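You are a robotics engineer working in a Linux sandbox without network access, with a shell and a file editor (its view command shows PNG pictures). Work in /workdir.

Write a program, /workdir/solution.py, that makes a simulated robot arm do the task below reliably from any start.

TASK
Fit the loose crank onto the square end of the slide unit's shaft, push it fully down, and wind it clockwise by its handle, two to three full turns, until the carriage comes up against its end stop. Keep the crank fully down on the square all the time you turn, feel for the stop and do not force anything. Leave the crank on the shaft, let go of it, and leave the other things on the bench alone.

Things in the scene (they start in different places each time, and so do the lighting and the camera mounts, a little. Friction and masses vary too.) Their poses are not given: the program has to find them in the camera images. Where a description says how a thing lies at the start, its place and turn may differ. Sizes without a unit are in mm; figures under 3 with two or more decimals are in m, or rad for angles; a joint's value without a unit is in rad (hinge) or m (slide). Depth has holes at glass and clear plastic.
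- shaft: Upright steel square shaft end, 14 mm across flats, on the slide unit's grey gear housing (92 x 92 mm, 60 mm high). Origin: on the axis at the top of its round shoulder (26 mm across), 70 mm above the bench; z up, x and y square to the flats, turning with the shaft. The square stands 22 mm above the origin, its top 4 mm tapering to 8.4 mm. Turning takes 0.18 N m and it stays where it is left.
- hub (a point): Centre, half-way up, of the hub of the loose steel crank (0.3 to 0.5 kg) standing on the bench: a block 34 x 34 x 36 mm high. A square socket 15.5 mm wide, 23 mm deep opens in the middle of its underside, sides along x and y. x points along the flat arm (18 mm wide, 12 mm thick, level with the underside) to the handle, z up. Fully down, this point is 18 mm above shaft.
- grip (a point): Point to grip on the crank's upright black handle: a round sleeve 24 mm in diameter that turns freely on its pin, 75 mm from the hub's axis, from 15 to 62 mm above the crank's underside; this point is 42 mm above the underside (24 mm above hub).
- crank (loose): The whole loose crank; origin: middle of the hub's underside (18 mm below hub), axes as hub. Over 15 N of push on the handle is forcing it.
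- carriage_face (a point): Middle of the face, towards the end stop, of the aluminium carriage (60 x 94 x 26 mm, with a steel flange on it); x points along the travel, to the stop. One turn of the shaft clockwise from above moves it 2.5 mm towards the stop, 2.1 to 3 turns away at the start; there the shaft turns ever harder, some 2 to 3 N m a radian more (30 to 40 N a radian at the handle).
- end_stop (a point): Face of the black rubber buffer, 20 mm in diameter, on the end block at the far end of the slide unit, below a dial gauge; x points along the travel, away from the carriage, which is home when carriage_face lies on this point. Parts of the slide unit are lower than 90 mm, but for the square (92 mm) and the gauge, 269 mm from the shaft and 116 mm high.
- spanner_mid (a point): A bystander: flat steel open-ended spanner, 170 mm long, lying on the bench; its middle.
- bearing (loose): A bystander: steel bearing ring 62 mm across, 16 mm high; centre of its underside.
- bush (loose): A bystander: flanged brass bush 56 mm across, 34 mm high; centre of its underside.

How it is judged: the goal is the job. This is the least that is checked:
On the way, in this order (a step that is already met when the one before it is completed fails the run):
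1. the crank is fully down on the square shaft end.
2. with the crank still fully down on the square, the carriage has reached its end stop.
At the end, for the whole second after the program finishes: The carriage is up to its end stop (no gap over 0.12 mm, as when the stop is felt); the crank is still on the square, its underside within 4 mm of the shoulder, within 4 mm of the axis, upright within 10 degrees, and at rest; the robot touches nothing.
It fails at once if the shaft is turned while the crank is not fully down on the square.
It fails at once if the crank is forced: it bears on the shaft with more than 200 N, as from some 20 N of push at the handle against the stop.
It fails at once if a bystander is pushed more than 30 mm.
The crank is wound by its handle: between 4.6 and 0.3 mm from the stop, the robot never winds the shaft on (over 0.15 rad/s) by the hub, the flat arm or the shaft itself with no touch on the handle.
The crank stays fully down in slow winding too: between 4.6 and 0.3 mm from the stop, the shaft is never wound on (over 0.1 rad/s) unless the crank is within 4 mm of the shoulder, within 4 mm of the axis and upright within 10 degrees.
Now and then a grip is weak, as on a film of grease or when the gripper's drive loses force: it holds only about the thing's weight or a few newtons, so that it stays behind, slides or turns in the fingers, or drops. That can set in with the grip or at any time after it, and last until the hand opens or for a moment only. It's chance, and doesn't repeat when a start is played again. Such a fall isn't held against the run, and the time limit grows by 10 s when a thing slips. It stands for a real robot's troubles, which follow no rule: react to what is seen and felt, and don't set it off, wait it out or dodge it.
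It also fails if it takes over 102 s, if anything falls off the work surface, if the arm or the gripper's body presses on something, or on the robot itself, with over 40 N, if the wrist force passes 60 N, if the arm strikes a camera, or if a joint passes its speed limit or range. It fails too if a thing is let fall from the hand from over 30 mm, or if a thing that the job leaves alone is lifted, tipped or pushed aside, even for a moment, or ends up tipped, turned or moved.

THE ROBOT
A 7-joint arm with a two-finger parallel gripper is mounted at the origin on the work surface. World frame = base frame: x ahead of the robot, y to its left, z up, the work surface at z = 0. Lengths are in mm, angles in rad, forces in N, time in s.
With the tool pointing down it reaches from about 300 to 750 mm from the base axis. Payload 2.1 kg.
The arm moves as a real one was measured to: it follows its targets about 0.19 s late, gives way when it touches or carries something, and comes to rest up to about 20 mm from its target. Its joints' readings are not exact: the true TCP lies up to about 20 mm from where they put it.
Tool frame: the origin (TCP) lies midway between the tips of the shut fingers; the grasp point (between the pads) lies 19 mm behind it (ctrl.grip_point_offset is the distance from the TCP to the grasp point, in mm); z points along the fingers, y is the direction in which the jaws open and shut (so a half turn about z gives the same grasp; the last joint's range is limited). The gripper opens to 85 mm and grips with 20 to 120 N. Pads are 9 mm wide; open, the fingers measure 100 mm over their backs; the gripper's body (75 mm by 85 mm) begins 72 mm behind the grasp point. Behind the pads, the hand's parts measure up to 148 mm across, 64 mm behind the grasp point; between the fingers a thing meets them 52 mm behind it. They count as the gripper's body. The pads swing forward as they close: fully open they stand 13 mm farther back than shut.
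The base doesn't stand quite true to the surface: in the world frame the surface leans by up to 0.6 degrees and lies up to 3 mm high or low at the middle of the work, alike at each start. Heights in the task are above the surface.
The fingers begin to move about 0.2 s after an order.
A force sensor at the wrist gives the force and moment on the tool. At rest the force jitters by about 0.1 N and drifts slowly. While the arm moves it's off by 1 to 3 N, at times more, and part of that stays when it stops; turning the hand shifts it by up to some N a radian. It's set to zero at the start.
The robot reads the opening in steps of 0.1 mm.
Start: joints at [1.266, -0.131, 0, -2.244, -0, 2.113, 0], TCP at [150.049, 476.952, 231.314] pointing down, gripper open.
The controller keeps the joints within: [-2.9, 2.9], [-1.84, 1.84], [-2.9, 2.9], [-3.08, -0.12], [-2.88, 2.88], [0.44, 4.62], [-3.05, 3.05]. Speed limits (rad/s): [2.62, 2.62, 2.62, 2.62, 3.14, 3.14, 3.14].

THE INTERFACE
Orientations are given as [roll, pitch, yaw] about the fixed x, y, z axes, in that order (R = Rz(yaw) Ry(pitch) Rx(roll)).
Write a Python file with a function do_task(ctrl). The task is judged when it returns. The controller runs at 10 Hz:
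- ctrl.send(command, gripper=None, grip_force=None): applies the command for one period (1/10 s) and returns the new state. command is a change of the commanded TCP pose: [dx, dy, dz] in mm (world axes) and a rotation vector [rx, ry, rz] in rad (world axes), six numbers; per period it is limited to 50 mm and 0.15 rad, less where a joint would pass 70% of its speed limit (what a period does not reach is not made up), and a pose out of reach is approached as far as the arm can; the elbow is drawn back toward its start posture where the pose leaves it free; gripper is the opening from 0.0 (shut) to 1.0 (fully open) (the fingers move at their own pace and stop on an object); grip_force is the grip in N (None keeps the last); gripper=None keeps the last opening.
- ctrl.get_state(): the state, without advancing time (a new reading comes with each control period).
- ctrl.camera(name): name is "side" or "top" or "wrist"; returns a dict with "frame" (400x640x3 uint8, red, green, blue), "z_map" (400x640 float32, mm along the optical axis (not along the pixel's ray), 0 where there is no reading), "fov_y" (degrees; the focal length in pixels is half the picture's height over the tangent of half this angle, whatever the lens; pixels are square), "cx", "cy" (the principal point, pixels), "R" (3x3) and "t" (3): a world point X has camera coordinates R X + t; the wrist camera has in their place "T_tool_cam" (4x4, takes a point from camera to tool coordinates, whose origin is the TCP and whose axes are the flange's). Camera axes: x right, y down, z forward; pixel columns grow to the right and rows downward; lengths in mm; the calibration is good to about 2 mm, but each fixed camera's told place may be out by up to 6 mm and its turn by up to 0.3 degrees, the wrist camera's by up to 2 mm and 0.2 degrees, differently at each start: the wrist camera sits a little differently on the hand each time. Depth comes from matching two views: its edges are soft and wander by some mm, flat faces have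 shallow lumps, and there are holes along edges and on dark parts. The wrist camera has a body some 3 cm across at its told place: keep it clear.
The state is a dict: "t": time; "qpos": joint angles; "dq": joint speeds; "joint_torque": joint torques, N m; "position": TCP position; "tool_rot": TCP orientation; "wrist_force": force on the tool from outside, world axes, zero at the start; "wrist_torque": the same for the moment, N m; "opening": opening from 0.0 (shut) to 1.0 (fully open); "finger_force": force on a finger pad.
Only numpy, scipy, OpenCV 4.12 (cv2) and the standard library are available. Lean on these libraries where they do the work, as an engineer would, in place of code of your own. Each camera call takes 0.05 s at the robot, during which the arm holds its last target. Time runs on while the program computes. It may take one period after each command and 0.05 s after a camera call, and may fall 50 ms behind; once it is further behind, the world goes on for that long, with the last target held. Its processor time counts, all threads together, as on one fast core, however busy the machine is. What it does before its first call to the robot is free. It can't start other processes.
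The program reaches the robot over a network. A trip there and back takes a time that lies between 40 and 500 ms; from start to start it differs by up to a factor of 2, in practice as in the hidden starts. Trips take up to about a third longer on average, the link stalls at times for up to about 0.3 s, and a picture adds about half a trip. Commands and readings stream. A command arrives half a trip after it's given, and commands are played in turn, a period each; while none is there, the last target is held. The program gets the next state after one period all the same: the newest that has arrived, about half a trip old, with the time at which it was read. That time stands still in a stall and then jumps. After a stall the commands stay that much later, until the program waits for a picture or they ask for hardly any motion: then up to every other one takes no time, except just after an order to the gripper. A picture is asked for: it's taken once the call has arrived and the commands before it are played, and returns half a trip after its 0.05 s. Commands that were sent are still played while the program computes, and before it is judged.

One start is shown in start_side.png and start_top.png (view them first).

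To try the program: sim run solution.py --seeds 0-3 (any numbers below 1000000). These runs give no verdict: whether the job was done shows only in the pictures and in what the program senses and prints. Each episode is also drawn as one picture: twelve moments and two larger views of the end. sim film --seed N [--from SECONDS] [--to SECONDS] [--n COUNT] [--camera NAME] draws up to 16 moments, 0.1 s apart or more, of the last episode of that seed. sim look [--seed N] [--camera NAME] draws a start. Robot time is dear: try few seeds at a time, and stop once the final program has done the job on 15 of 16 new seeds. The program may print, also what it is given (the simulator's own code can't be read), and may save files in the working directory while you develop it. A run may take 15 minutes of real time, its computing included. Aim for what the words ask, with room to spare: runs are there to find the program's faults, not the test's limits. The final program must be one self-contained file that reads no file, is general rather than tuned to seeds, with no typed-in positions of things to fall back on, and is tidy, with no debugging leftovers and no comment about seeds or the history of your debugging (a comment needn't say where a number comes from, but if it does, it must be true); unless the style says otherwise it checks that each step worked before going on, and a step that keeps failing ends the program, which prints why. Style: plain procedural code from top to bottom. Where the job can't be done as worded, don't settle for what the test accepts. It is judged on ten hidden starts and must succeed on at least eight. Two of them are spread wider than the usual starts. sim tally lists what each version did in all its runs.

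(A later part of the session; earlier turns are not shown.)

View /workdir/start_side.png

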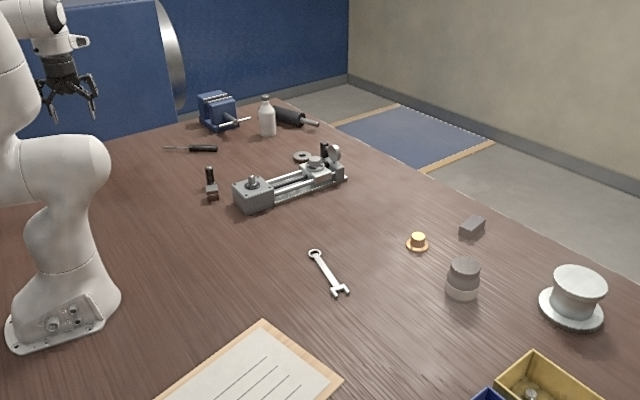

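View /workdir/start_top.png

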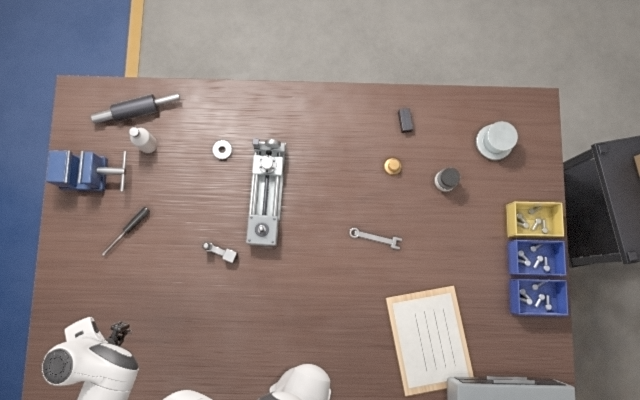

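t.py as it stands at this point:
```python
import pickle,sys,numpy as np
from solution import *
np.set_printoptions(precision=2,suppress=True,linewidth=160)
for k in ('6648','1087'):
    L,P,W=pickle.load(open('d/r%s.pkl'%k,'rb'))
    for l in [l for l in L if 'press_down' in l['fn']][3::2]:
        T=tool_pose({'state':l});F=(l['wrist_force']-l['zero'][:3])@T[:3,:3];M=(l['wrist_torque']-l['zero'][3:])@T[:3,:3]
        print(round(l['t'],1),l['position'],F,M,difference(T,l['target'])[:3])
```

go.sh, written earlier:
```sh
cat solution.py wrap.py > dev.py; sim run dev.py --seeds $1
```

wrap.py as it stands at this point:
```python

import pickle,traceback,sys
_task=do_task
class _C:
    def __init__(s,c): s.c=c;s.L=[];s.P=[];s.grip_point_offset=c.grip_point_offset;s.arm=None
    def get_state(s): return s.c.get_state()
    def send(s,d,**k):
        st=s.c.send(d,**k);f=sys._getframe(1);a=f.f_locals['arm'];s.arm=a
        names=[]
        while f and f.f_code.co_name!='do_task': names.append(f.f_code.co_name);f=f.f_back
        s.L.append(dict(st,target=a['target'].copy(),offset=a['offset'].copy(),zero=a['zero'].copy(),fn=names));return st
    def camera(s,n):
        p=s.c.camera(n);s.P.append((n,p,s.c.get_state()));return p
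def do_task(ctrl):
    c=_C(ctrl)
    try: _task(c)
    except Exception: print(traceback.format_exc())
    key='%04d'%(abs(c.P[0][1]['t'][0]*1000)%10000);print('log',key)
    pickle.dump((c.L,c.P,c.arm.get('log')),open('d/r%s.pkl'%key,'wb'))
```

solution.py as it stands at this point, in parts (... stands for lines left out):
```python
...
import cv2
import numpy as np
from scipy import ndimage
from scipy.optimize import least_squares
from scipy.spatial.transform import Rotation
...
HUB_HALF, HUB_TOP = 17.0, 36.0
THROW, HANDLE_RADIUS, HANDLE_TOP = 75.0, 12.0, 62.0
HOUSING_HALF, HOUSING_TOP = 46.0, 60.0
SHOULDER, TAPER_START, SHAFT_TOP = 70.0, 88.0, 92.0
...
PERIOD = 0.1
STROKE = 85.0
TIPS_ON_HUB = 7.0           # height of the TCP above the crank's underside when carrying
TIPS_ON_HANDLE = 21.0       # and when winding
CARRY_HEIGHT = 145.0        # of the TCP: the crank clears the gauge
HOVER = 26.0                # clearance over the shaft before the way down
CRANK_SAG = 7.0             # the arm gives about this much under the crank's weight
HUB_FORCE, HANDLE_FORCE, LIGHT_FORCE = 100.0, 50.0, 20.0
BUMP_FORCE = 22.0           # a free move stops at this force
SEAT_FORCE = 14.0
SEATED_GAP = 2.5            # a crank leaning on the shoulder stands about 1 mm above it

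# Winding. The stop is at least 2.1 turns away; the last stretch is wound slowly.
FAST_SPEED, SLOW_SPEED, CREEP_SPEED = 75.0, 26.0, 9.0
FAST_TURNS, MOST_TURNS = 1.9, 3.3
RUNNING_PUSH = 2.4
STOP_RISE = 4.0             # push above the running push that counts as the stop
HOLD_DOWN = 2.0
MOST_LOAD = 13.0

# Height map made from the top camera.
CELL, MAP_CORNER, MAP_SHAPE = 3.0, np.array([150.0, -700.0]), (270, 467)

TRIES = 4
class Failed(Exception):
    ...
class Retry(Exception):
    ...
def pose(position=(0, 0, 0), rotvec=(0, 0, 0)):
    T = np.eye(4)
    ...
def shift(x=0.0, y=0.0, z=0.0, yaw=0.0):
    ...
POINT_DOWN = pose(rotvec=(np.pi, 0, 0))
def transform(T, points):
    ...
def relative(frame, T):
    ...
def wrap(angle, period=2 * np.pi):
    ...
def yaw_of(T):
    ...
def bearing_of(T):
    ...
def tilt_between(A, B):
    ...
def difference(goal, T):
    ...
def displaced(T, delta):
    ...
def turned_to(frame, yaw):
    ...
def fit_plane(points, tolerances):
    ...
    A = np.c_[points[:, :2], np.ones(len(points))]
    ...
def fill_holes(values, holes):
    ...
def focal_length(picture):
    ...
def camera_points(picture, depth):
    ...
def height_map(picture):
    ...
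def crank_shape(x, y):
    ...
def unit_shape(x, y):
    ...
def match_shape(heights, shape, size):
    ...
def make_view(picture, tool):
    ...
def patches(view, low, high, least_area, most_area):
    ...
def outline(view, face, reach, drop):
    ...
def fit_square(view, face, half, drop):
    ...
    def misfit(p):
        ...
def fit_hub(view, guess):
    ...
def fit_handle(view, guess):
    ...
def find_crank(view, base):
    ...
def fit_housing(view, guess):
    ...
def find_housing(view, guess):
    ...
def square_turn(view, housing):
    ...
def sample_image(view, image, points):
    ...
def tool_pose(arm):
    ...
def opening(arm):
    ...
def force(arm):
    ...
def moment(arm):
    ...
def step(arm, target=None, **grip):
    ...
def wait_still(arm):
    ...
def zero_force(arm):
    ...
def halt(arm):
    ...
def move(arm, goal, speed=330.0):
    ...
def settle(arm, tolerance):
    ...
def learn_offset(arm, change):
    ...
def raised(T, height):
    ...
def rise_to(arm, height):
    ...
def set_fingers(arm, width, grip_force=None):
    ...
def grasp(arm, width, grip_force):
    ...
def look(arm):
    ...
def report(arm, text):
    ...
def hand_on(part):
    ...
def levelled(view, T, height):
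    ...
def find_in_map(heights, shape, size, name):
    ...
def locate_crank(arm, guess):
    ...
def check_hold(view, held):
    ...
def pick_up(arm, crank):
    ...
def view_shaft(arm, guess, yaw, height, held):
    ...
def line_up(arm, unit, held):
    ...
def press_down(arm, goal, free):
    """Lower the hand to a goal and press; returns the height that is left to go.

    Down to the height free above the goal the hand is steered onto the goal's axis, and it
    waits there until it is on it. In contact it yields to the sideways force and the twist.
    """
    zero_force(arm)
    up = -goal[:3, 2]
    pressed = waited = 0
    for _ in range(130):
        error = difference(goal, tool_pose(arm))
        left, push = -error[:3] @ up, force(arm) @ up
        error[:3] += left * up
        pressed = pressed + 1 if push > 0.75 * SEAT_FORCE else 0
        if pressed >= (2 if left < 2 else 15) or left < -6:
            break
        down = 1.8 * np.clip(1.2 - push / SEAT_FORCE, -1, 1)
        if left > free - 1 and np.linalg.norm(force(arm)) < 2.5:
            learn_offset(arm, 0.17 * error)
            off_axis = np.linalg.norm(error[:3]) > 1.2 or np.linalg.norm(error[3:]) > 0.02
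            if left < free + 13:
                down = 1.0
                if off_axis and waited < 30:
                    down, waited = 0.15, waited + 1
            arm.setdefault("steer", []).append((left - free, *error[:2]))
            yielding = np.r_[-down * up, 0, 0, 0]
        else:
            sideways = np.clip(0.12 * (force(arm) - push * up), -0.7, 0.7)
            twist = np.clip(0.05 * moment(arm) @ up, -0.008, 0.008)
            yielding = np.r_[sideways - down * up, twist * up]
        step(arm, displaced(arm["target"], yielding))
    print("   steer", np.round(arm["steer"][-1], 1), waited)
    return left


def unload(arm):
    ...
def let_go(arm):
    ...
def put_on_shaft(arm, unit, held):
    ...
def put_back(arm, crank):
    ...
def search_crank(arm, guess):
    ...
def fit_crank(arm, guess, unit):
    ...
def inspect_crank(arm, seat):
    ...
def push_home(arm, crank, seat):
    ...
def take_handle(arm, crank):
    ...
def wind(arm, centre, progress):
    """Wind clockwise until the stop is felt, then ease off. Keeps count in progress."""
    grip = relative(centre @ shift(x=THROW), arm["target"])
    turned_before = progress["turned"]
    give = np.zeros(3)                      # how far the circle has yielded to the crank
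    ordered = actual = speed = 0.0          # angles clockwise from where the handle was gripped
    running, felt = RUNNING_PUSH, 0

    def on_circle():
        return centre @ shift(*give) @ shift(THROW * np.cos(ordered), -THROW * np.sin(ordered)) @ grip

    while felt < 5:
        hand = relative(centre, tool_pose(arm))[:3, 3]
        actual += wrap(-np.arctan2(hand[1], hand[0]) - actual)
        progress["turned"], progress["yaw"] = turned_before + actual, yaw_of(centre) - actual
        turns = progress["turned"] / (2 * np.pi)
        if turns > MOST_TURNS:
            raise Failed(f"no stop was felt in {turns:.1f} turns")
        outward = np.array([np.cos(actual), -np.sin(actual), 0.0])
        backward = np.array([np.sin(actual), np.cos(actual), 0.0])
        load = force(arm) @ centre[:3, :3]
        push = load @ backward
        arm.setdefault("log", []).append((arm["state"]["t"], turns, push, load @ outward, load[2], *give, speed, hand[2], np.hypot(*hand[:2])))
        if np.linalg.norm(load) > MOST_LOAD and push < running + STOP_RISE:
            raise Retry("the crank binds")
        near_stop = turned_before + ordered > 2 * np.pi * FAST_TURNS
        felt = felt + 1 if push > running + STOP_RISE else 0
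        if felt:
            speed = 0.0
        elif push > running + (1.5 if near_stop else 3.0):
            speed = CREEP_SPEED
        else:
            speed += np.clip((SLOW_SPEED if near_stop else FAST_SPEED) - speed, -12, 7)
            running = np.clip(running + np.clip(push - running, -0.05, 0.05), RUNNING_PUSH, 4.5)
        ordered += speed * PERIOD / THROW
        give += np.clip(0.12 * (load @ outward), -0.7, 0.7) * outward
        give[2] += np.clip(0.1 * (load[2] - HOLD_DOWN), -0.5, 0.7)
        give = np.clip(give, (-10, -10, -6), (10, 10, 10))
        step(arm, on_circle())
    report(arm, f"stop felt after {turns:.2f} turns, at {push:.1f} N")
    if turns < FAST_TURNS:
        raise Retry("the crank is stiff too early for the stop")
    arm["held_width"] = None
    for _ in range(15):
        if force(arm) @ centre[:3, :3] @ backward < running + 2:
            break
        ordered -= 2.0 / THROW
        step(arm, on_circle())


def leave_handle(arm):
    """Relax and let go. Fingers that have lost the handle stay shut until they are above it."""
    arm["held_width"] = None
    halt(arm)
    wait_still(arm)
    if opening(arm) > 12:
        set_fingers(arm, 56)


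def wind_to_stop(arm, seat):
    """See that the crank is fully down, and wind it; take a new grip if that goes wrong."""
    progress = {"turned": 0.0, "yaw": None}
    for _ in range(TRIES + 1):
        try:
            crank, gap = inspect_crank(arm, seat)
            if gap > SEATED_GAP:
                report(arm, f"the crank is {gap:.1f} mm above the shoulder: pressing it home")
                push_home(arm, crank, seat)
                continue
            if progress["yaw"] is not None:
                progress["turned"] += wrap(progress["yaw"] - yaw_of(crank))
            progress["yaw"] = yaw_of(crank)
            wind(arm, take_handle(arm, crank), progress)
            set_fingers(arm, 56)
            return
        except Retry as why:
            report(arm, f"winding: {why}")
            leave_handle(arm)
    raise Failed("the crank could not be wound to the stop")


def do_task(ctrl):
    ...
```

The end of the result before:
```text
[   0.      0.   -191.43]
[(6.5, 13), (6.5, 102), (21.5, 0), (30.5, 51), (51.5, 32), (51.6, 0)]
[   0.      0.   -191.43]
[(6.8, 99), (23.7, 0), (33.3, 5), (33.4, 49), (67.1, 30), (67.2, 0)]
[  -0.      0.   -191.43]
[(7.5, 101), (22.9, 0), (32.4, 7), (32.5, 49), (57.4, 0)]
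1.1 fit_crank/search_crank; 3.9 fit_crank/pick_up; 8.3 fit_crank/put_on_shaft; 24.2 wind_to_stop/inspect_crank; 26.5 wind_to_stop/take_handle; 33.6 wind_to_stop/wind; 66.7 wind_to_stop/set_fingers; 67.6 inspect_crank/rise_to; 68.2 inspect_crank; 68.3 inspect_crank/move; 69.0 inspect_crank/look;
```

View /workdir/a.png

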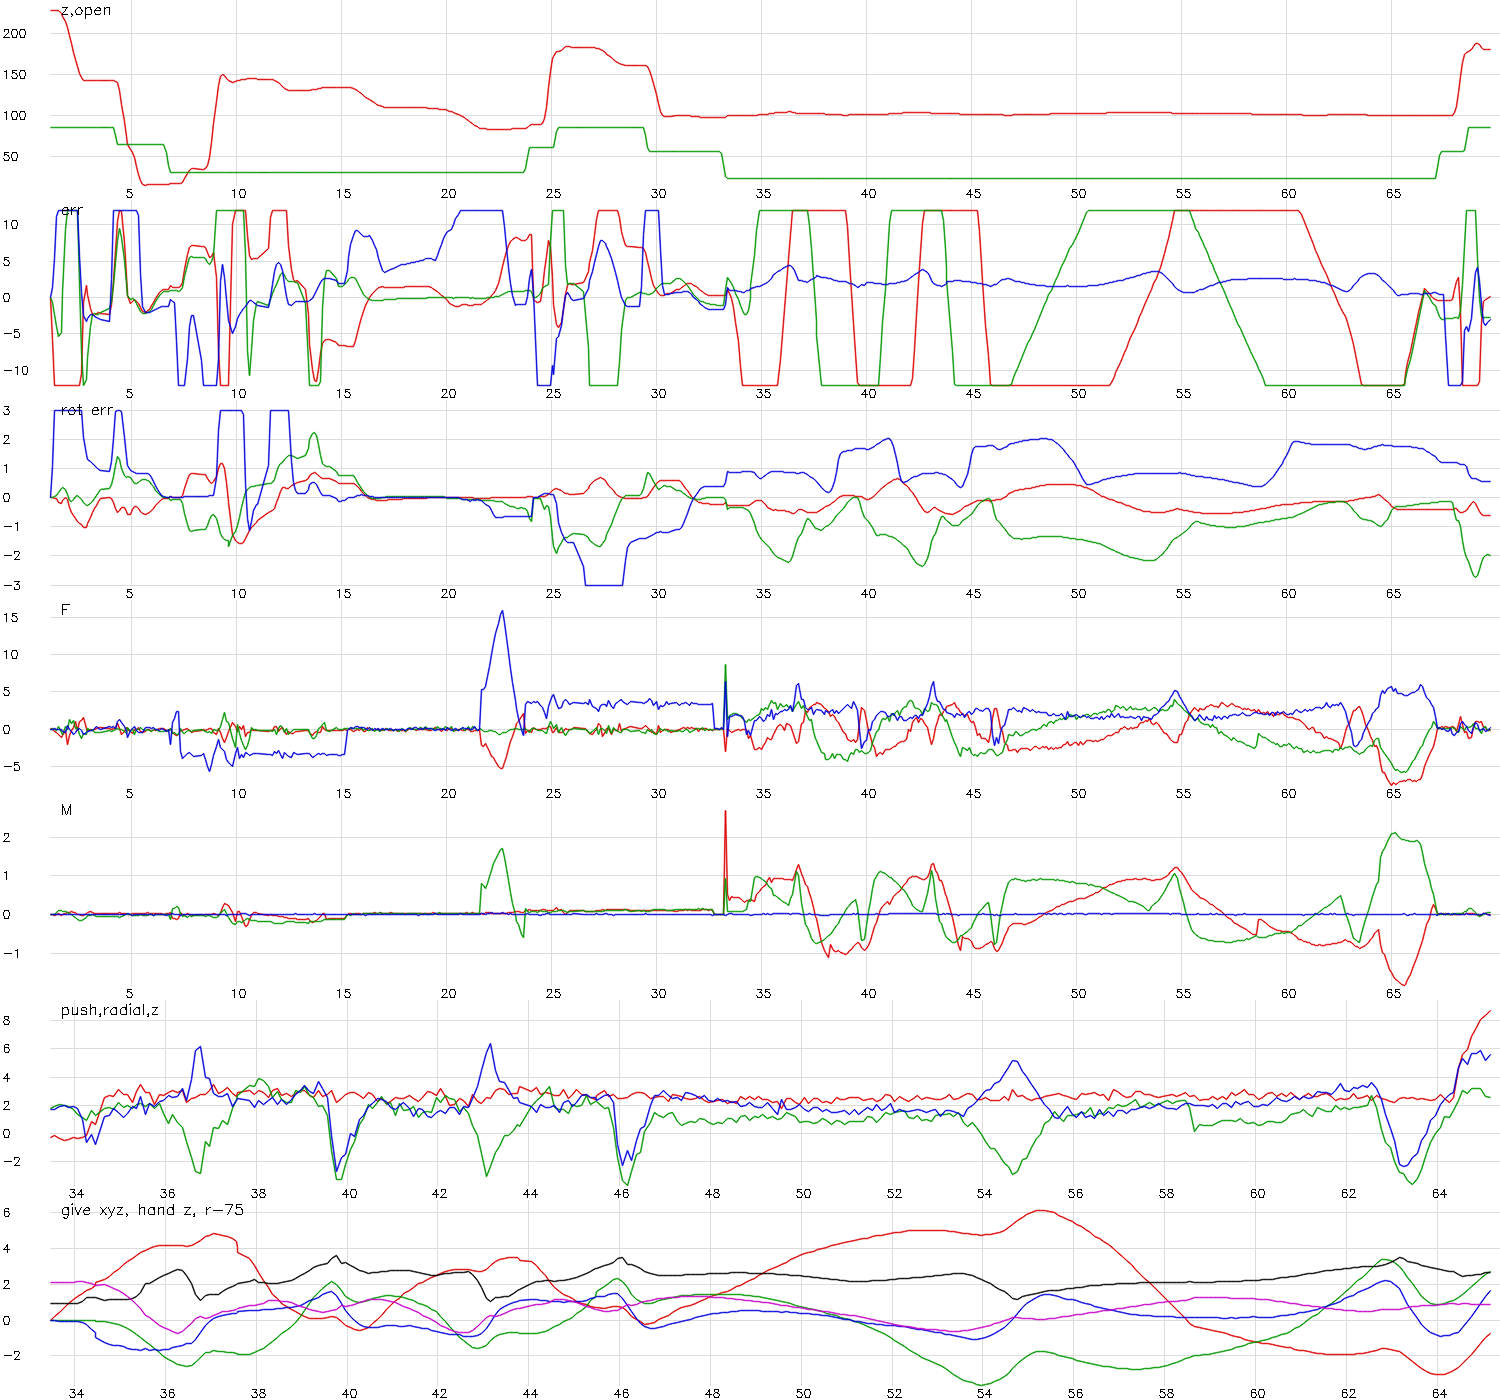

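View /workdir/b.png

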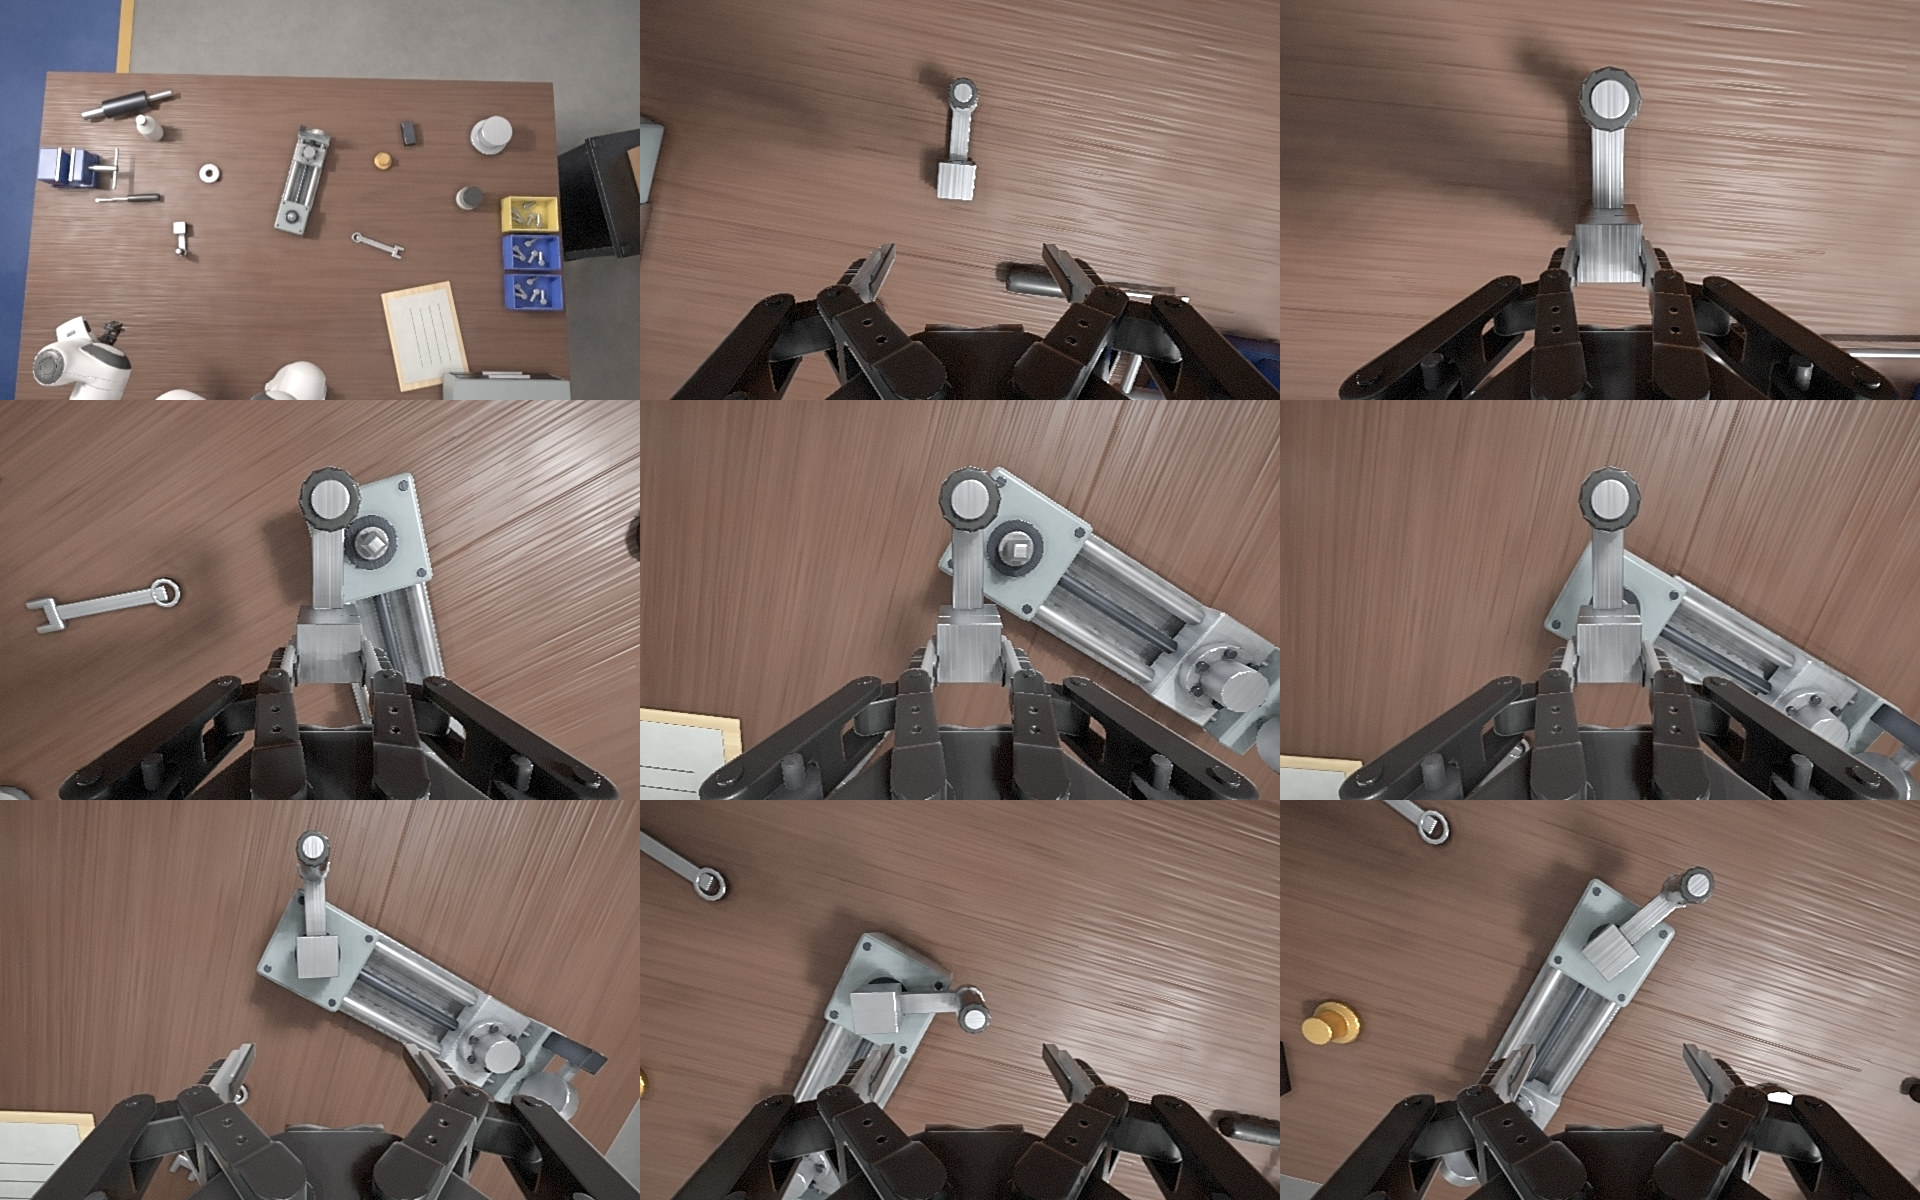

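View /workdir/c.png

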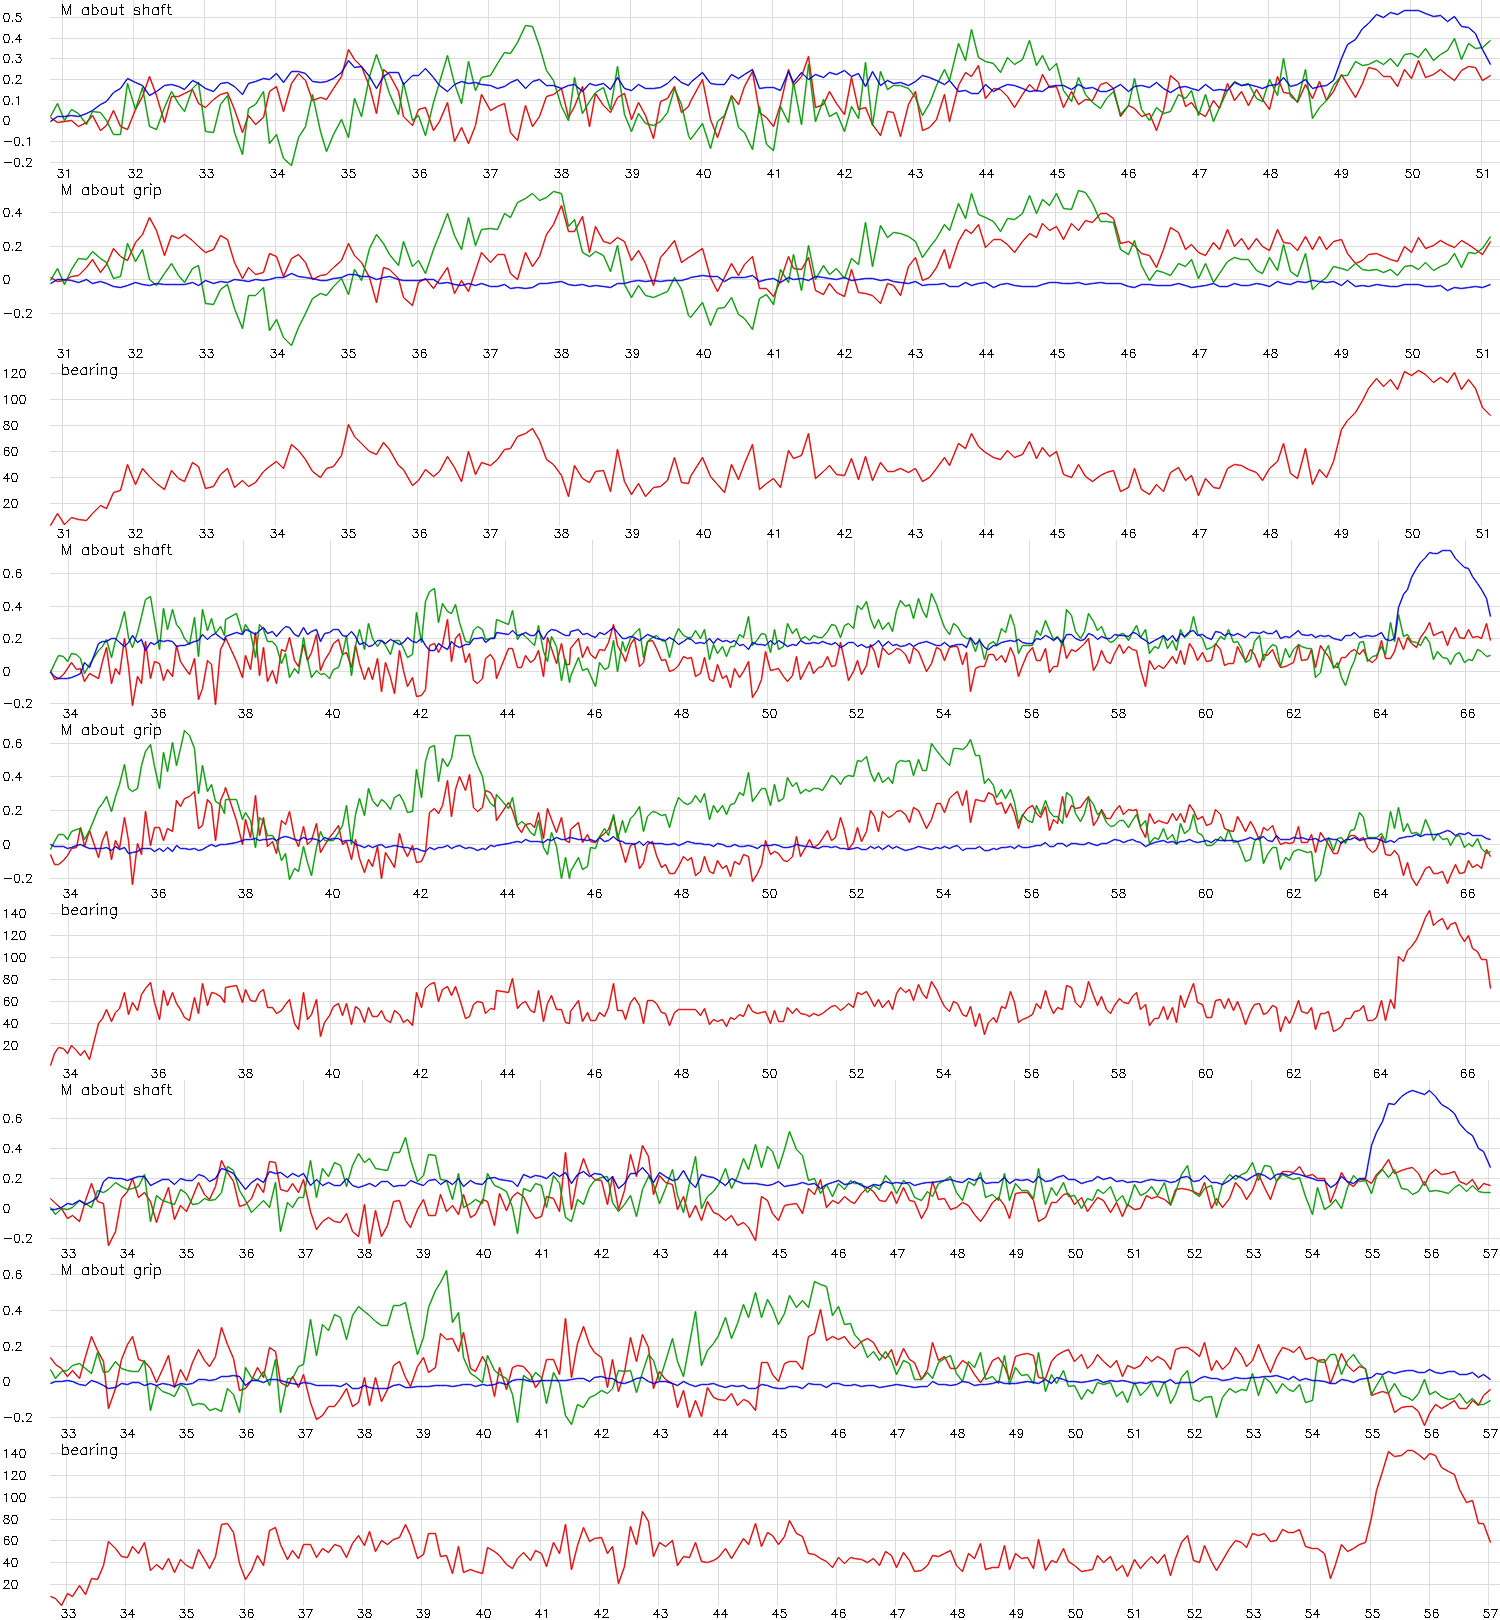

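```bash
cd /workdir; python3 - <<'E'
s=open('solution.py').read()
s=s.replace("STOP_RISE = 4.0 ","STOP_RISE = 3.5 ").replace("np.linalg.norm(error[:3]) > 1.2 or","np.linalg.norm(error[:3]) > 1.6 or").replace("while felt < 5:","while felt < 4:")
s=s.replace("(1.5 if near_stop else 3.0)","(1.4 if near_stop else 2.8)")
s=s.replace('''        ordered -= 2.0 / THROW
        step(arm, on_circle())
''','''        ordered -= 2.5 / THROW
        step(arm, on_circle())
    set_fingers(arm, 56)
    wait_still(arm)
    drift = force(arm) @ centre[:3, :3] @ backward
    print("   drift", drift)
    if push - drift < RUNNING_PUSH + STOP_RISE / 2:
        raise Retry("that was the force sensor's drift, not the stop")
''').replace('''progress)
            set_fingers(arm, 56)
''','''progress)
''').replace("then ease off. Keeps","ease off and let go. Keeps")
open('solution.py','w').write(s)
s=open('wrap.py').read()
s=s.replace("        s.L.append(","""        if 'wind' in names and 'wind' not in s.L[-1]['fn']:
            p=s.camera('wrist');v=make_view(p,tool_pose({'state':st}));q=transform(p['T_tool_cam'],camera_points(p,p['z_map'])).reshape(-1,3)
            h=q[(abs(q[:,1])<3)&(abs(q[:,0])<25)&(q[:,2]>-35)&(q[:,2]<-10)];f=q[(abs(abs(q[:,1])-14.5)<1.5)&(abs(q[:,0])<25)&(q[:,2]>-35)&(q[:,2]<-10)]
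            print('   DEV handle front x',np.median(h[:,0]).round(1),'finger front x',np.median(f[:,0]).round(1))
        s.L.append(""")
open('wrap.py','w').write(s)
E
sh go.sh 5-12 | grep -v -e hold -e 'map ' -e drawn
```

```text
seed 5: ran (83.36 s, 1.29 s of it while the program computed)
  peaks (forces smoothed over 0.04 s; joint_speed as a share of its limit): {'wrist_N': 12.52, 'joint_speed': 0.38}
  printed:
       shaft [503.9 -12.7   4.9] [ -7.  -34.9]
       shaft [502.4 -13.9   4.4] [ -7.3 -35.6]
       closer [0.9 3.4 1.1]
       steer [-0.9  0.5  0.2] 15
     25.2 s  pressed on, -0.1 mm above the shoulder
       seated 1.0250055208947515 4.962739018357247
       handle [-1.8 -0.2  3.3]
     35.7 s  winding: the fingers closed to 0.0 mm, not 24 mm
       seated 0.8782268374493043 4.460643988118732
       handle [0.1 0.9 3.1]
       DEV handle front x -10.0 finger front x -6.5
     77.3 s  stop felt after 2.97 turns, at 8.9 N
       drift -0.07785970589047322
       seated 0.3481480615399448 1.201714452435753
     81.9 s  done: the crank is left 0.3 mm above the shoulder
    log 3418
seed 6: ran (68.73 s, 1.19 s of it while the program computed)
  peaks (forces smoothed over 0.04 s; joint_speed as a share of its limit): {'wrist_N': 15.48, 'joint_speed': 0.35}
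  printed:
       shaft [488.2  40.7   8.8] [-3.5 26.4]
       shaft [488.6  41.9   9.1] [-3.8 24.3]
       closer [-1.8 -2.2  0.1]
       steer [-0.6 -0.9 -0.5] 15
     26.3 s  pressed on, -0.7 mm above the shoulder
       seated 0.14157633450707863 2.5736030265555256
       handle [-3.1 -0.7 -0.9]
       DEV handle front x -9.8 finger front x -4.9
     63.2 s  stop felt after 2.63 turns, at 7.6 N
       drift 0.2861288404912692
       seated -0.2780995451168451 0.6411823692679283
     67.3 s  done: the crank is left -0.3 mm above the shoulder
    log 7037
seed 7: ran (63.17 s, 1.27 s of it while the program computed)
  peaks (forces smoothed over 0.04 s; joint_speed as a share of its limit): {'wrist_N': 11.74, 'joint_speed': 0.41}
  printed:
       shaft [512.8 -45.    5.7] [-9.   1.5]
       shaft [511.4 -45.8   5.2] [-8.9  3. ]
       closer [-0.1  2.8  1.4]
       steer [-0.2 -0.8  0.1] 21
     20.6 s  pressed on, 0.2 mm above the shoulder
       seated 0.984229590656355 4.816980015165161
       handle [-0.5  0.8  3. ]
       DEV handle front x -7.6 finger front x -5.7
     57.0 s  stop felt after 2.58 turns, at 8.7 N
       drift -0.08300152460743812
       seated 0.2992992322868133 1.13506187202824
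     61.7 s  done: the crank is left 0.3 mm above the shoulder
    log 8540
seed 8: ran (66.78 s, 1.05 s of it while the program computed)
  peaks (forces smoothed over 0.04 s; joint_speed as a share of its limit): {'wrist_N': 15.07, 'joint_speed': 0.36}
  printed:
       shaft [443.8  20.3   5.5] [10.2 21.5]
       shaft [443.8  21.1   5.6] [10.3 20.3]
       closer [-1.1  2.6  1.1]
       steer [-0.4 -0.3 -0.8] 16
     24.2 s  pressed on, -0.2 mm above the shoulder
       seated 0.7900014446972676 4.2230305965389325
       handle [-1.4  0.9  1.4]
       DEV handle front x -11.8 finger front x -5.5
     61.0 s  stop felt after 2.63 turns, at 8.5 N
       drift -0.18255197275126758
       seated -0.009099219032137285 0.8309254818059392
     65.4 s  done: the crank is left -0.0 mm above the shoulder
    log 6759
seed 9: ran (71.89 s, 1.27 s of it while the program computed)
  peaks (forces smoothed over 0.04 s; joint_speed as a share of its limit): {'wrist_N': 14.19, 'joint_speed': 0.37}
  printed:
       shaft [493.3  30.6   5.9] [10.1 36. ]
       shaft [492.9  30.4   5.8] [10.  34.6]
       closer [-1.   2.1  0.9]
       steer [-0.3 -0.5 -0.5] 14
     22.7 s  pressed on, 0.1 mm above the shoulder
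       seated 0.3157990501753716 1.3244241154262693
       handle [0.2 1.5 0.9]
       DEV handle front x -12.5 finger front x -4.6
     65.6 s  stop felt after 2.91 turns, at 8.4 N
       drift -0.0046450192954814225
       seated 0.36522342847047184 1.1674674777493226
     70.4 s  done: the crank is left 0.4 mm above the shoulder
    log 2753
seed 10: ran (62.58 s, 1.09 s of it while the program computed)
  peaks (forces smoothed over 0.04 s; joint_speed as a share of its limit): {'wrist_N': 13.02, 'joint_speed': 0.42}
  printed:
       shaft [ 540.  -130.1    4.3] [-11.6 -42.3]
       shaft [ 539.8 -131.2    4.2] [-11.8 -42.7]
       closer [-1.2  0.8  1. ]
       steer [-0.1  0.3 -0.1] 24
     22.4 s  pressed on, 0.2 mm above the shoulder
       seated 1.1451847945019722 4.302522503927245
       handle [-1.3  0.1  0.1]
       DEV handle front x -10.7 finger front x -4.6
     56.8 s  stop felt after 2.44 turns, at 7.1 N
       drift 0.047090125775253774
       seated 0.3080288889925953 0.7632579820128316
     61.1 s  done: the crank is left 0.3 mm above the shoulder
    log 1369
seed 11: ran (77.82 s, 1.3 s of it while the program computed)
  peaks (forces smoothed over 0.04 s; joint_speed as a share of its limit): {'wrist_N': 12.51, 'joint_speed': 0.41}
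  printed:
      9.4 s  fitting: it slipped in the fingers
       shaft [521.2  78.6   4.6] [-15.6  26.1]
       shaft [520.9  78.3   4.2] [-15.7  23.6]
       closer [-1.2  2.9  1.3]
       steer [-0.7  0.4  0. ] 22
     30.1 s  pressed on, 0.9 mm above the shoulder
       seated 0.6963981798202212 1.813961352344708
       handle [-3.1 -2.8 -0.4]
       DEV handle front x -7.1 finger front x -2.9
     71.7 s  stop felt after 2.88 turns, at 7.7 N
       drift 0.04346482196764856
       seated 0.4170360452425541 0.671827481652015
     76.4 s  done: the crank is left 0.4 mm above the shoulder
    log 0116
seed 12: ran (68.14 s, 1.24 s of it while the program computed)
  peaks (forces smoothed over 0.04 s; joint_speed as a share of its limit): {'wrist_N': 12.6, 'joint_speed': 0.42}
  printed:
       shaft [452.4 117.2   7.4] [-10.4  -2.6]
       shaft [452.2 116.5   7.1] [-10.5   1.3]
       closer [-1.5 -0.8  0.8]
       steer [-0.5 -1.2  0.5] 18
     20.6 s  pressed on, -0.0 mm above the shoulder
       seated 1.1296177906922082 4.7715960574556915
       handle [-0.1  2.4  0.3]
       DEV handle front x -12.1 finger front x -5.9
     61.4 s  stop felt after 2.81 turns, at 8.9 N
       drift 0.31354020937853705
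       seated 0.16292093345704473 0.5704476726381918
     66.7 s  done: the crank is left 0.2 mm above the shoulder
    log 3599
8 run
```

```bash
cd /workdir; cat > t.py <<'E'
import pickle,sys,numpy as np
from solution import *
np.set_printoptions(precision=1,suppress=True,linewidth=160)
def show(k,a,b):
    L,P,W=pickle.load(open('d/r%s.pkl'%k,'rb'))
    for l in L:
      if a<l['t']<b:
        T=tool_pose({'state':l});F=(l['wrist_force']-l['zero'][:3])@T[:3,:3]
        print(round(l['t'],1),l['fn'][1],l['position'],F,round(l['opening']*85,1),round(l['finger_force']),relative(l['target'],T)[:3,3])
show('3418',33,36);show('0116',8,13)
ims=[]
for k in '3418 7037 8540 6759 2753 1369 0116 3599'.split():
    L,P,W=pickle.load(open('d/r%s.pkl'%k,'rb'))
    n,p,s=P[-2];T=tool_pose({'state':s});v=make_view(p,T)
    q=transform(np.linalg.inv(T),v['points']);m=(abs(q[...,0])<18)&(abs(q[...,1])<9)&(q[...,2]>-55)&(q[...,2]<-25);zt=np.percentile(q[m][:,2],30)
    top=m&(abs(q[...,2]-zt)<2.5)&(abs(q[...,1])<3)
    tg=[l for l in L if 'grasp' in l['fn']][-1]
    print(k,zt,q[top][:,0].min(),q[top][:,0].max(),'tool vs target',relative(tg['target'],T)[:3,3])
    im=cv2.resize(p['frame'][200:340,250:390,::-1],None,fx=3,fy=3,interpolation=cv2.INTER_CUBIC);ims.append(cv2.convertScaleAbs(im,alpha=1.6))
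cv2.imwrite('a.png',np.vstack([np.hstack(ims[:4]),np.hstack(ims[4:])]))
E
python3 t.py; sim film --seed 11 --from 7 --to 16 --n 12
```

View /workdir/a.png

```text
33.0 settle [443.   39.  101.1] [ 0.1 -0.3 -4.2] 55.9 0 [-0.1 -3.1 -5. ]
33.1 settle [443.4  38.3 101.2] [-0.   0.  -4.3] 55.9 0 [-0.3 -2.4 -5.1]
33.2 settle [443.9  37.8 101. ] [ 0.1  0.1 -4.3] 55.9 0 [-0.4 -1.7 -4.9]
33.3 settle [444.2  37.3 100.4] [ 0.3 -0.1 -4.3] 55.9 0 [-0.6 -1.1 -4.3]
33.4 settle [444.4  36.9  99.5] [-0.4 -0.1 -4.4] 55.9 0 [-0.7 -0.8 -3.3]
33.5 settle [444.5  36.7  98.4] [-0.1 -0.2 -4.1] 55.9 0 [-0.9 -0.6 -2.3]
33.6 settle [444.5  36.5  97.4] [-0.  -0.2 -4. ] 55.9 0 [-1.  -0.5 -1.2]
33.7 settle [444.4  36.4  96.5] [ 0.   0.1 -4.4] 55.9 0 [-1.2 -0.4 -0.3]
33.8 settle [444.4  36.2  95.8] [-0.1  0.1 -4.1] 55.9 0 [-1.4 -0.4  0.4]
33.9 settle [444.3  36.   95.3] [ 0.  -0.  -4.2] 55.9 0 [-1.5 -0.3  0.8]
33.9 settle [444.3  36.   95.2] [ 0.1  0.  -4.5] 55.9 0 [-1.6 -0.3  0.9]
34.1 settle [444.2  35.8  94.9] [ 0.1 -0.4 -4.7] 55.9 0 [-1.8 -0.2  1.2]
34.2 settle [444.2  35.7  94.9] [ 0.2 -0.1 -4.3] 55.9 0 [-1.8 -0.2  1.2]
34.3 settle [444.2  35.7  94.9] [ 0.  -0.1 -4.5] 55.9 0 [-1.8 -0.1  1.2]
34.4 settle [444.2  35.6  94.9] [ 0.1 -0.2 -4.4] 55.9 0 [-1.9 -0.1  1.2]
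34.5 settle [444.2  35.7  94.9] [ 0.2 -0.2 -4.5] 55.9 0 [-1.8 -0.2  1.2]
34.6 zero_force [444.2  35.8  94.9] [ 0.1 -0.2 -4.3] 55.9 0 [-1.8 -0.2  1.2]
34.7 zero_force [444.2  35.9  94.9] [ 0.1 -0.3 -4.3] 55.9 0 [-1.7 -0.3  1.2]
34.8 zero_force [444.3  36.   95. ] [ 0.1 -0.1 -4.1] 55.9 0 [-1.6 -0.4  1.2]
34.9 set_fingers [444.4  36.1  95.1] [-0. -0.  0.] 55.9 0 [-1.4 -0.3  1.1]
35.0 set_fingers [444.5  36.1  95.1] [ 0.1 -0.1 -0. ] 55.9 0 [-1.3 -0.2  1. ]
35.1 set_fingers [444.5  36.1  95.1] [ 0.1 -0.2  0.2] 55.9 0 [-1.4 -0.2  1. ]
35.2 set_fingers [444.5  36.   95.1] [-0.1  0.2  0.1] 44.0 0 [-1.4 -0.2  1. ]
35.3 set_fingers [443.8  37.3  95. ] [ -1.9 -14.7 -10.4] 27.9 8 [-0.9 -1.5  1.1]
35.4 set_fingers [445.4  39.3  96.2] [-1.  -1.2 -2.6] 12.9 3 [ 1.7 -1.6 -0.1]
35.5 set_fingers [445.6  38.   96.1] [-1.9 -1.  -0.8] 0.2 1 [ 0.9 -0.7  0. ]
35.6 set_fingers [445.5  37.   95.7] [-2.  -1.1 -1. ] 0.0 1 [-0.  -0.1  0.4]
35.7 set_fingers [445.5  36.5  95.6] [-1.8 -0.9 -0.9] 0.0 1 [-0.4  0.2  0.5]
35.8 halt [445.5  36.5  95.6] [-1.7 -0.8 -0.9] 0.0 1 [-0.  0.  0.]
35.9 wait_still [445.5  36.5  95.6] [-1.7 -0.7 -0.8] 0.0 1 [-0.  0. -0.]
8.0 move [ 401.2 -173.9   10.1] [-0.5  0.5  3.8] 30.7 99 [-0.2 -0.  19.8]
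8.1 wait_still [ 402.3 -174.1   11.6] [ 0.1 -0.   4.7] 30.7 99 [ 0.7 -0.8 18.3]
8.2 wait_still [ 403.6 -174.2   15.8] [-0.3  0.2  4. ] 30.7 99 [ 1.7 -1.8 14.1]
8.3 wait_still [ 404.7 -174.3   20.7] [ 0.  -0.   3.9] 30.7 99 [ 2.6 -2.6  9.3]
8.4 wait_still [ 405.9 -174.7   25.2] [-0.4  0.4  3.3] 30.7 99 [ 3.8 -3.4  4.8]
8.5 wait_still [ 406.5 -174.9   27. ] [-0.4  0.1  3.7] 30.7 99 [ 4.3 -3.7  2.9]
8.6 wait_still [ 406.5 -175.    27.2] [-0.5  0.1  4.1] 30.7 99 [ 4.4 -3.6  2.8]
8.9 move [ 406.4 -174.8   27.2] [-0.3  0.1  3.3] 30.7 91 [ 4.  -3.6  9.2]
9.1 move [ 406.2 -174.7   27.1] [-0.7  0.2  3.2] 32.1 45 [ 3.5 -3.4 25.7]
9.2 move [ 406.1 -174.8   27.7] [0.2 0.1 3.9] 32.1 43 [ 3.  -3.1 47.6]
9.2 move [ 405.4 -174.6   32. ] [-0.3  0.7  4.4] 32.1 38 [ 1.9 -2.5 67.8]
9.3 move [ 405.5 -174.5   42.6] [-1.4 -0.2  3. ] 32.1 14 [ 1.6 -2.5 79.6]
9.4 move [ 408.6 -175.3   64. ] [-0.4 -0.3  0.4] 8.1 0 [ 4.4 -4.4 74.7]
9.6 halt [ 412.1 -176.1   94.3] [ 0.5 -0.3  0.2] 0.0 0 [  3.4  -2.8 -30.1]
9.7 set_fingers [ 413.5 -176.2  121.5] [ 0.4 -1.  -1.8] 0.0 0 [  4.7  -4.4 -57.3]
9.8 set_fingers [ 415.5 -176.7  133.6] [-0.5 -0.2 -4.7] 0.0 0 [  6.7  -5.9 -69.4]
9.8 set_fingers [ 414.3 -176.6  121.5] [-0.1  0.3 -2.6] 0.0 0 [  5.6  -4.8 -57.3]
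9.9 set_fingers [ 410.1 -175.9   94.6] [-1.   0.8  0.2] 12.1 0 [  1.9  -1.4 -30.5]
10.1 set_fingers [ 407.  -175.4   75.5] [0.2 0.3 1.3] 27.1 0 [ -0.8   1.1 -11.5]
10.1 set_fingers [ 405.4 -174.9   66.6] [-0.2 -0.3  0.8] 40.8 0 [-2.4  2.1 -2.7]
10.2 set_fingers [ 406.1 -174.8   65.1] [-0.4  0.2 -0.3] 56.9 0 [-2.   1.5 -1.1]
10.3 set_fingers [ 408.3 -175.5   66.5] [-0.1 -0.4 -0. ] 60.0 0 [-0.1  0.3 -2.5]
10.4 set_fingers [ 409.6 -176.1   67.4] [-0.3 -0.3  0.1] 60.0 0 [ 1.2 -0.3 -3.4]
10.6 halt [ 409.9 -176.3   67.6] [-0.2 -0.2  0.1] 60.0 0 [ 0.4 -0.1 -0.2]
10.7 move [ 409.8 -176.4   67.6] [-0.3 -0.1 -0.1] 60.0 0 [0.3 0.1 5.5]
10.8 move [ 409.8 -176.4   67.6] [-0.4 -0.3  0. ] 60.0 0 [ 0.   0.4 19.9]
10.8 move [ 410.1 -176.5   67.8] [-0.4  0.2  0.4] 60.0 0 [-0.1  0.7 38.4]
10.9 move [ 412.6 -177.6   70.6] [-0.   0.   0.7] 60.0 0 [ 2.1 -0.1 54.3]
11.1 move [ 415.1 -178.4   79.1] [-0.2  0.2  0.6] 60.0 0 [ 4.3 -1.4 60.3]
11.2 move [ 417.3 -178.7   94.5] [-0.7 -0.4  0.9] 60.0 0 [ 6.  -3.1 50.7]
11.2 locate_crank [ 419.3 -178.9  114. ] [0.4 0.4 0.2] 60.0 0 [ 7.8 -4.9 31.3]
11.3 move [ 420.3 -178.8  131.7] [-0.  -0.3 -1.4] 60.0 0 [ 4.1 -7.5 13.7]
11.4 move [ 420.2 -178.5  142.5] [-0.5  0.2 -1. ] 60.0 0 [ -4.6 -10.5   3. ]
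11.6 move [ 420.2 -179.2  146.4] [-0.5 -0.2 -1. ] 72.1 0 [ -8.7 -11.6  -0.9]
11.7 wait_still [ 419.4 -181.5  146.2] [-0.3 -0.1 -0.2] 84.7 0 [-7.4 -9.5 -0.7]
11.8 wait_still [ 419.4 -186.1  146. ] [ 0.2 -0.2 -0.1] 85.0 0 [-3.9 -6.5 -0.5]
11.8 wait_still [ 420.3 -189.9  145.9] [ 0.3  0.2 -0.4] 85.0 0 [-0.4 -4.8 -0.3]
11.9 wait_still [ 421.3 -191.8  145.3] [-0.1 -0.2 -0.3] 85.0 0 [ 1.7 -4.3  0.3]
12.1 wait_still [ 421.8 -192.   144.7] [-0.2 -0.4 -0.1] 85.0 0 [ 2.2 -4.6  0.9]
12.2 wait_still [ 422.  -191.8  144.5] [-0.2 -0.2 -0.2] 85.0 0 [ 2.1 -5.   1.2]
12.2 wait_still [ 422.1 -191.6  144.5] [-0.2 -0.2 -0.1] 85.0 0 [ 2.1 -5.1  1.2]
12.6 pick_up [ 422.1 -191.8  144.5] [-0.  -0.1  0.1] 85.0 0 [ 2.2 -5.   1.1]
12.7 move [ 422.1 -191.8  144.5] [-0.1 -0.2 -0.1] 85.0 0 [ 4.2 -4.8 -5.1]
12.8 move [ 422.1 -191.8  144.5] [-0.1  0.1 -0.2] 85.0 0 [  9.2  -4.3 -20.8]
12.9 move [ 421.9 -191.4  143.7] [-0.4  0.2 -0.6] 71.6 0 [ 15.4  -3.7 -40.3]
3418 -38.19859117918031 -10.71688069344907 11.5461235086118 tool vs target [ 1.4 -3.5 -3. ]
7037 -39.19824752415688 -10.746602571561539 12.326709970519744 tool vs target [ 1.6  1.  -1.1]
8540 -36.67780732496965 -8.16138862479557 15.43779966278522 tool vs target [-0.7 -2.8 -4.9]
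6759 -37.45438734734327 -12.218989930026737 10.446696563793893 tool vs target [ 4.2  2.1 -2.4]
2753 -42.40410984499545 -13.287457348124747 9.985716912097189 tool vs target [ 1.9  1.  -0. ]
1369 -36.407007920914815 -11.065676340182904 11.14985905777894 tool vs target [ 1.6 -1.7 -5.6]
0116 -40.179334331680245 -7.654508774537987 16.07804637543563 tool vs target [-1.   0.5 -3. ]
3599 -36.750084361197 -12.474739584743872 10.57564253214548 tool vs target [ 3.3 -1.7 -4. ]
picture: /workdir/pics/part_0_11.png
```

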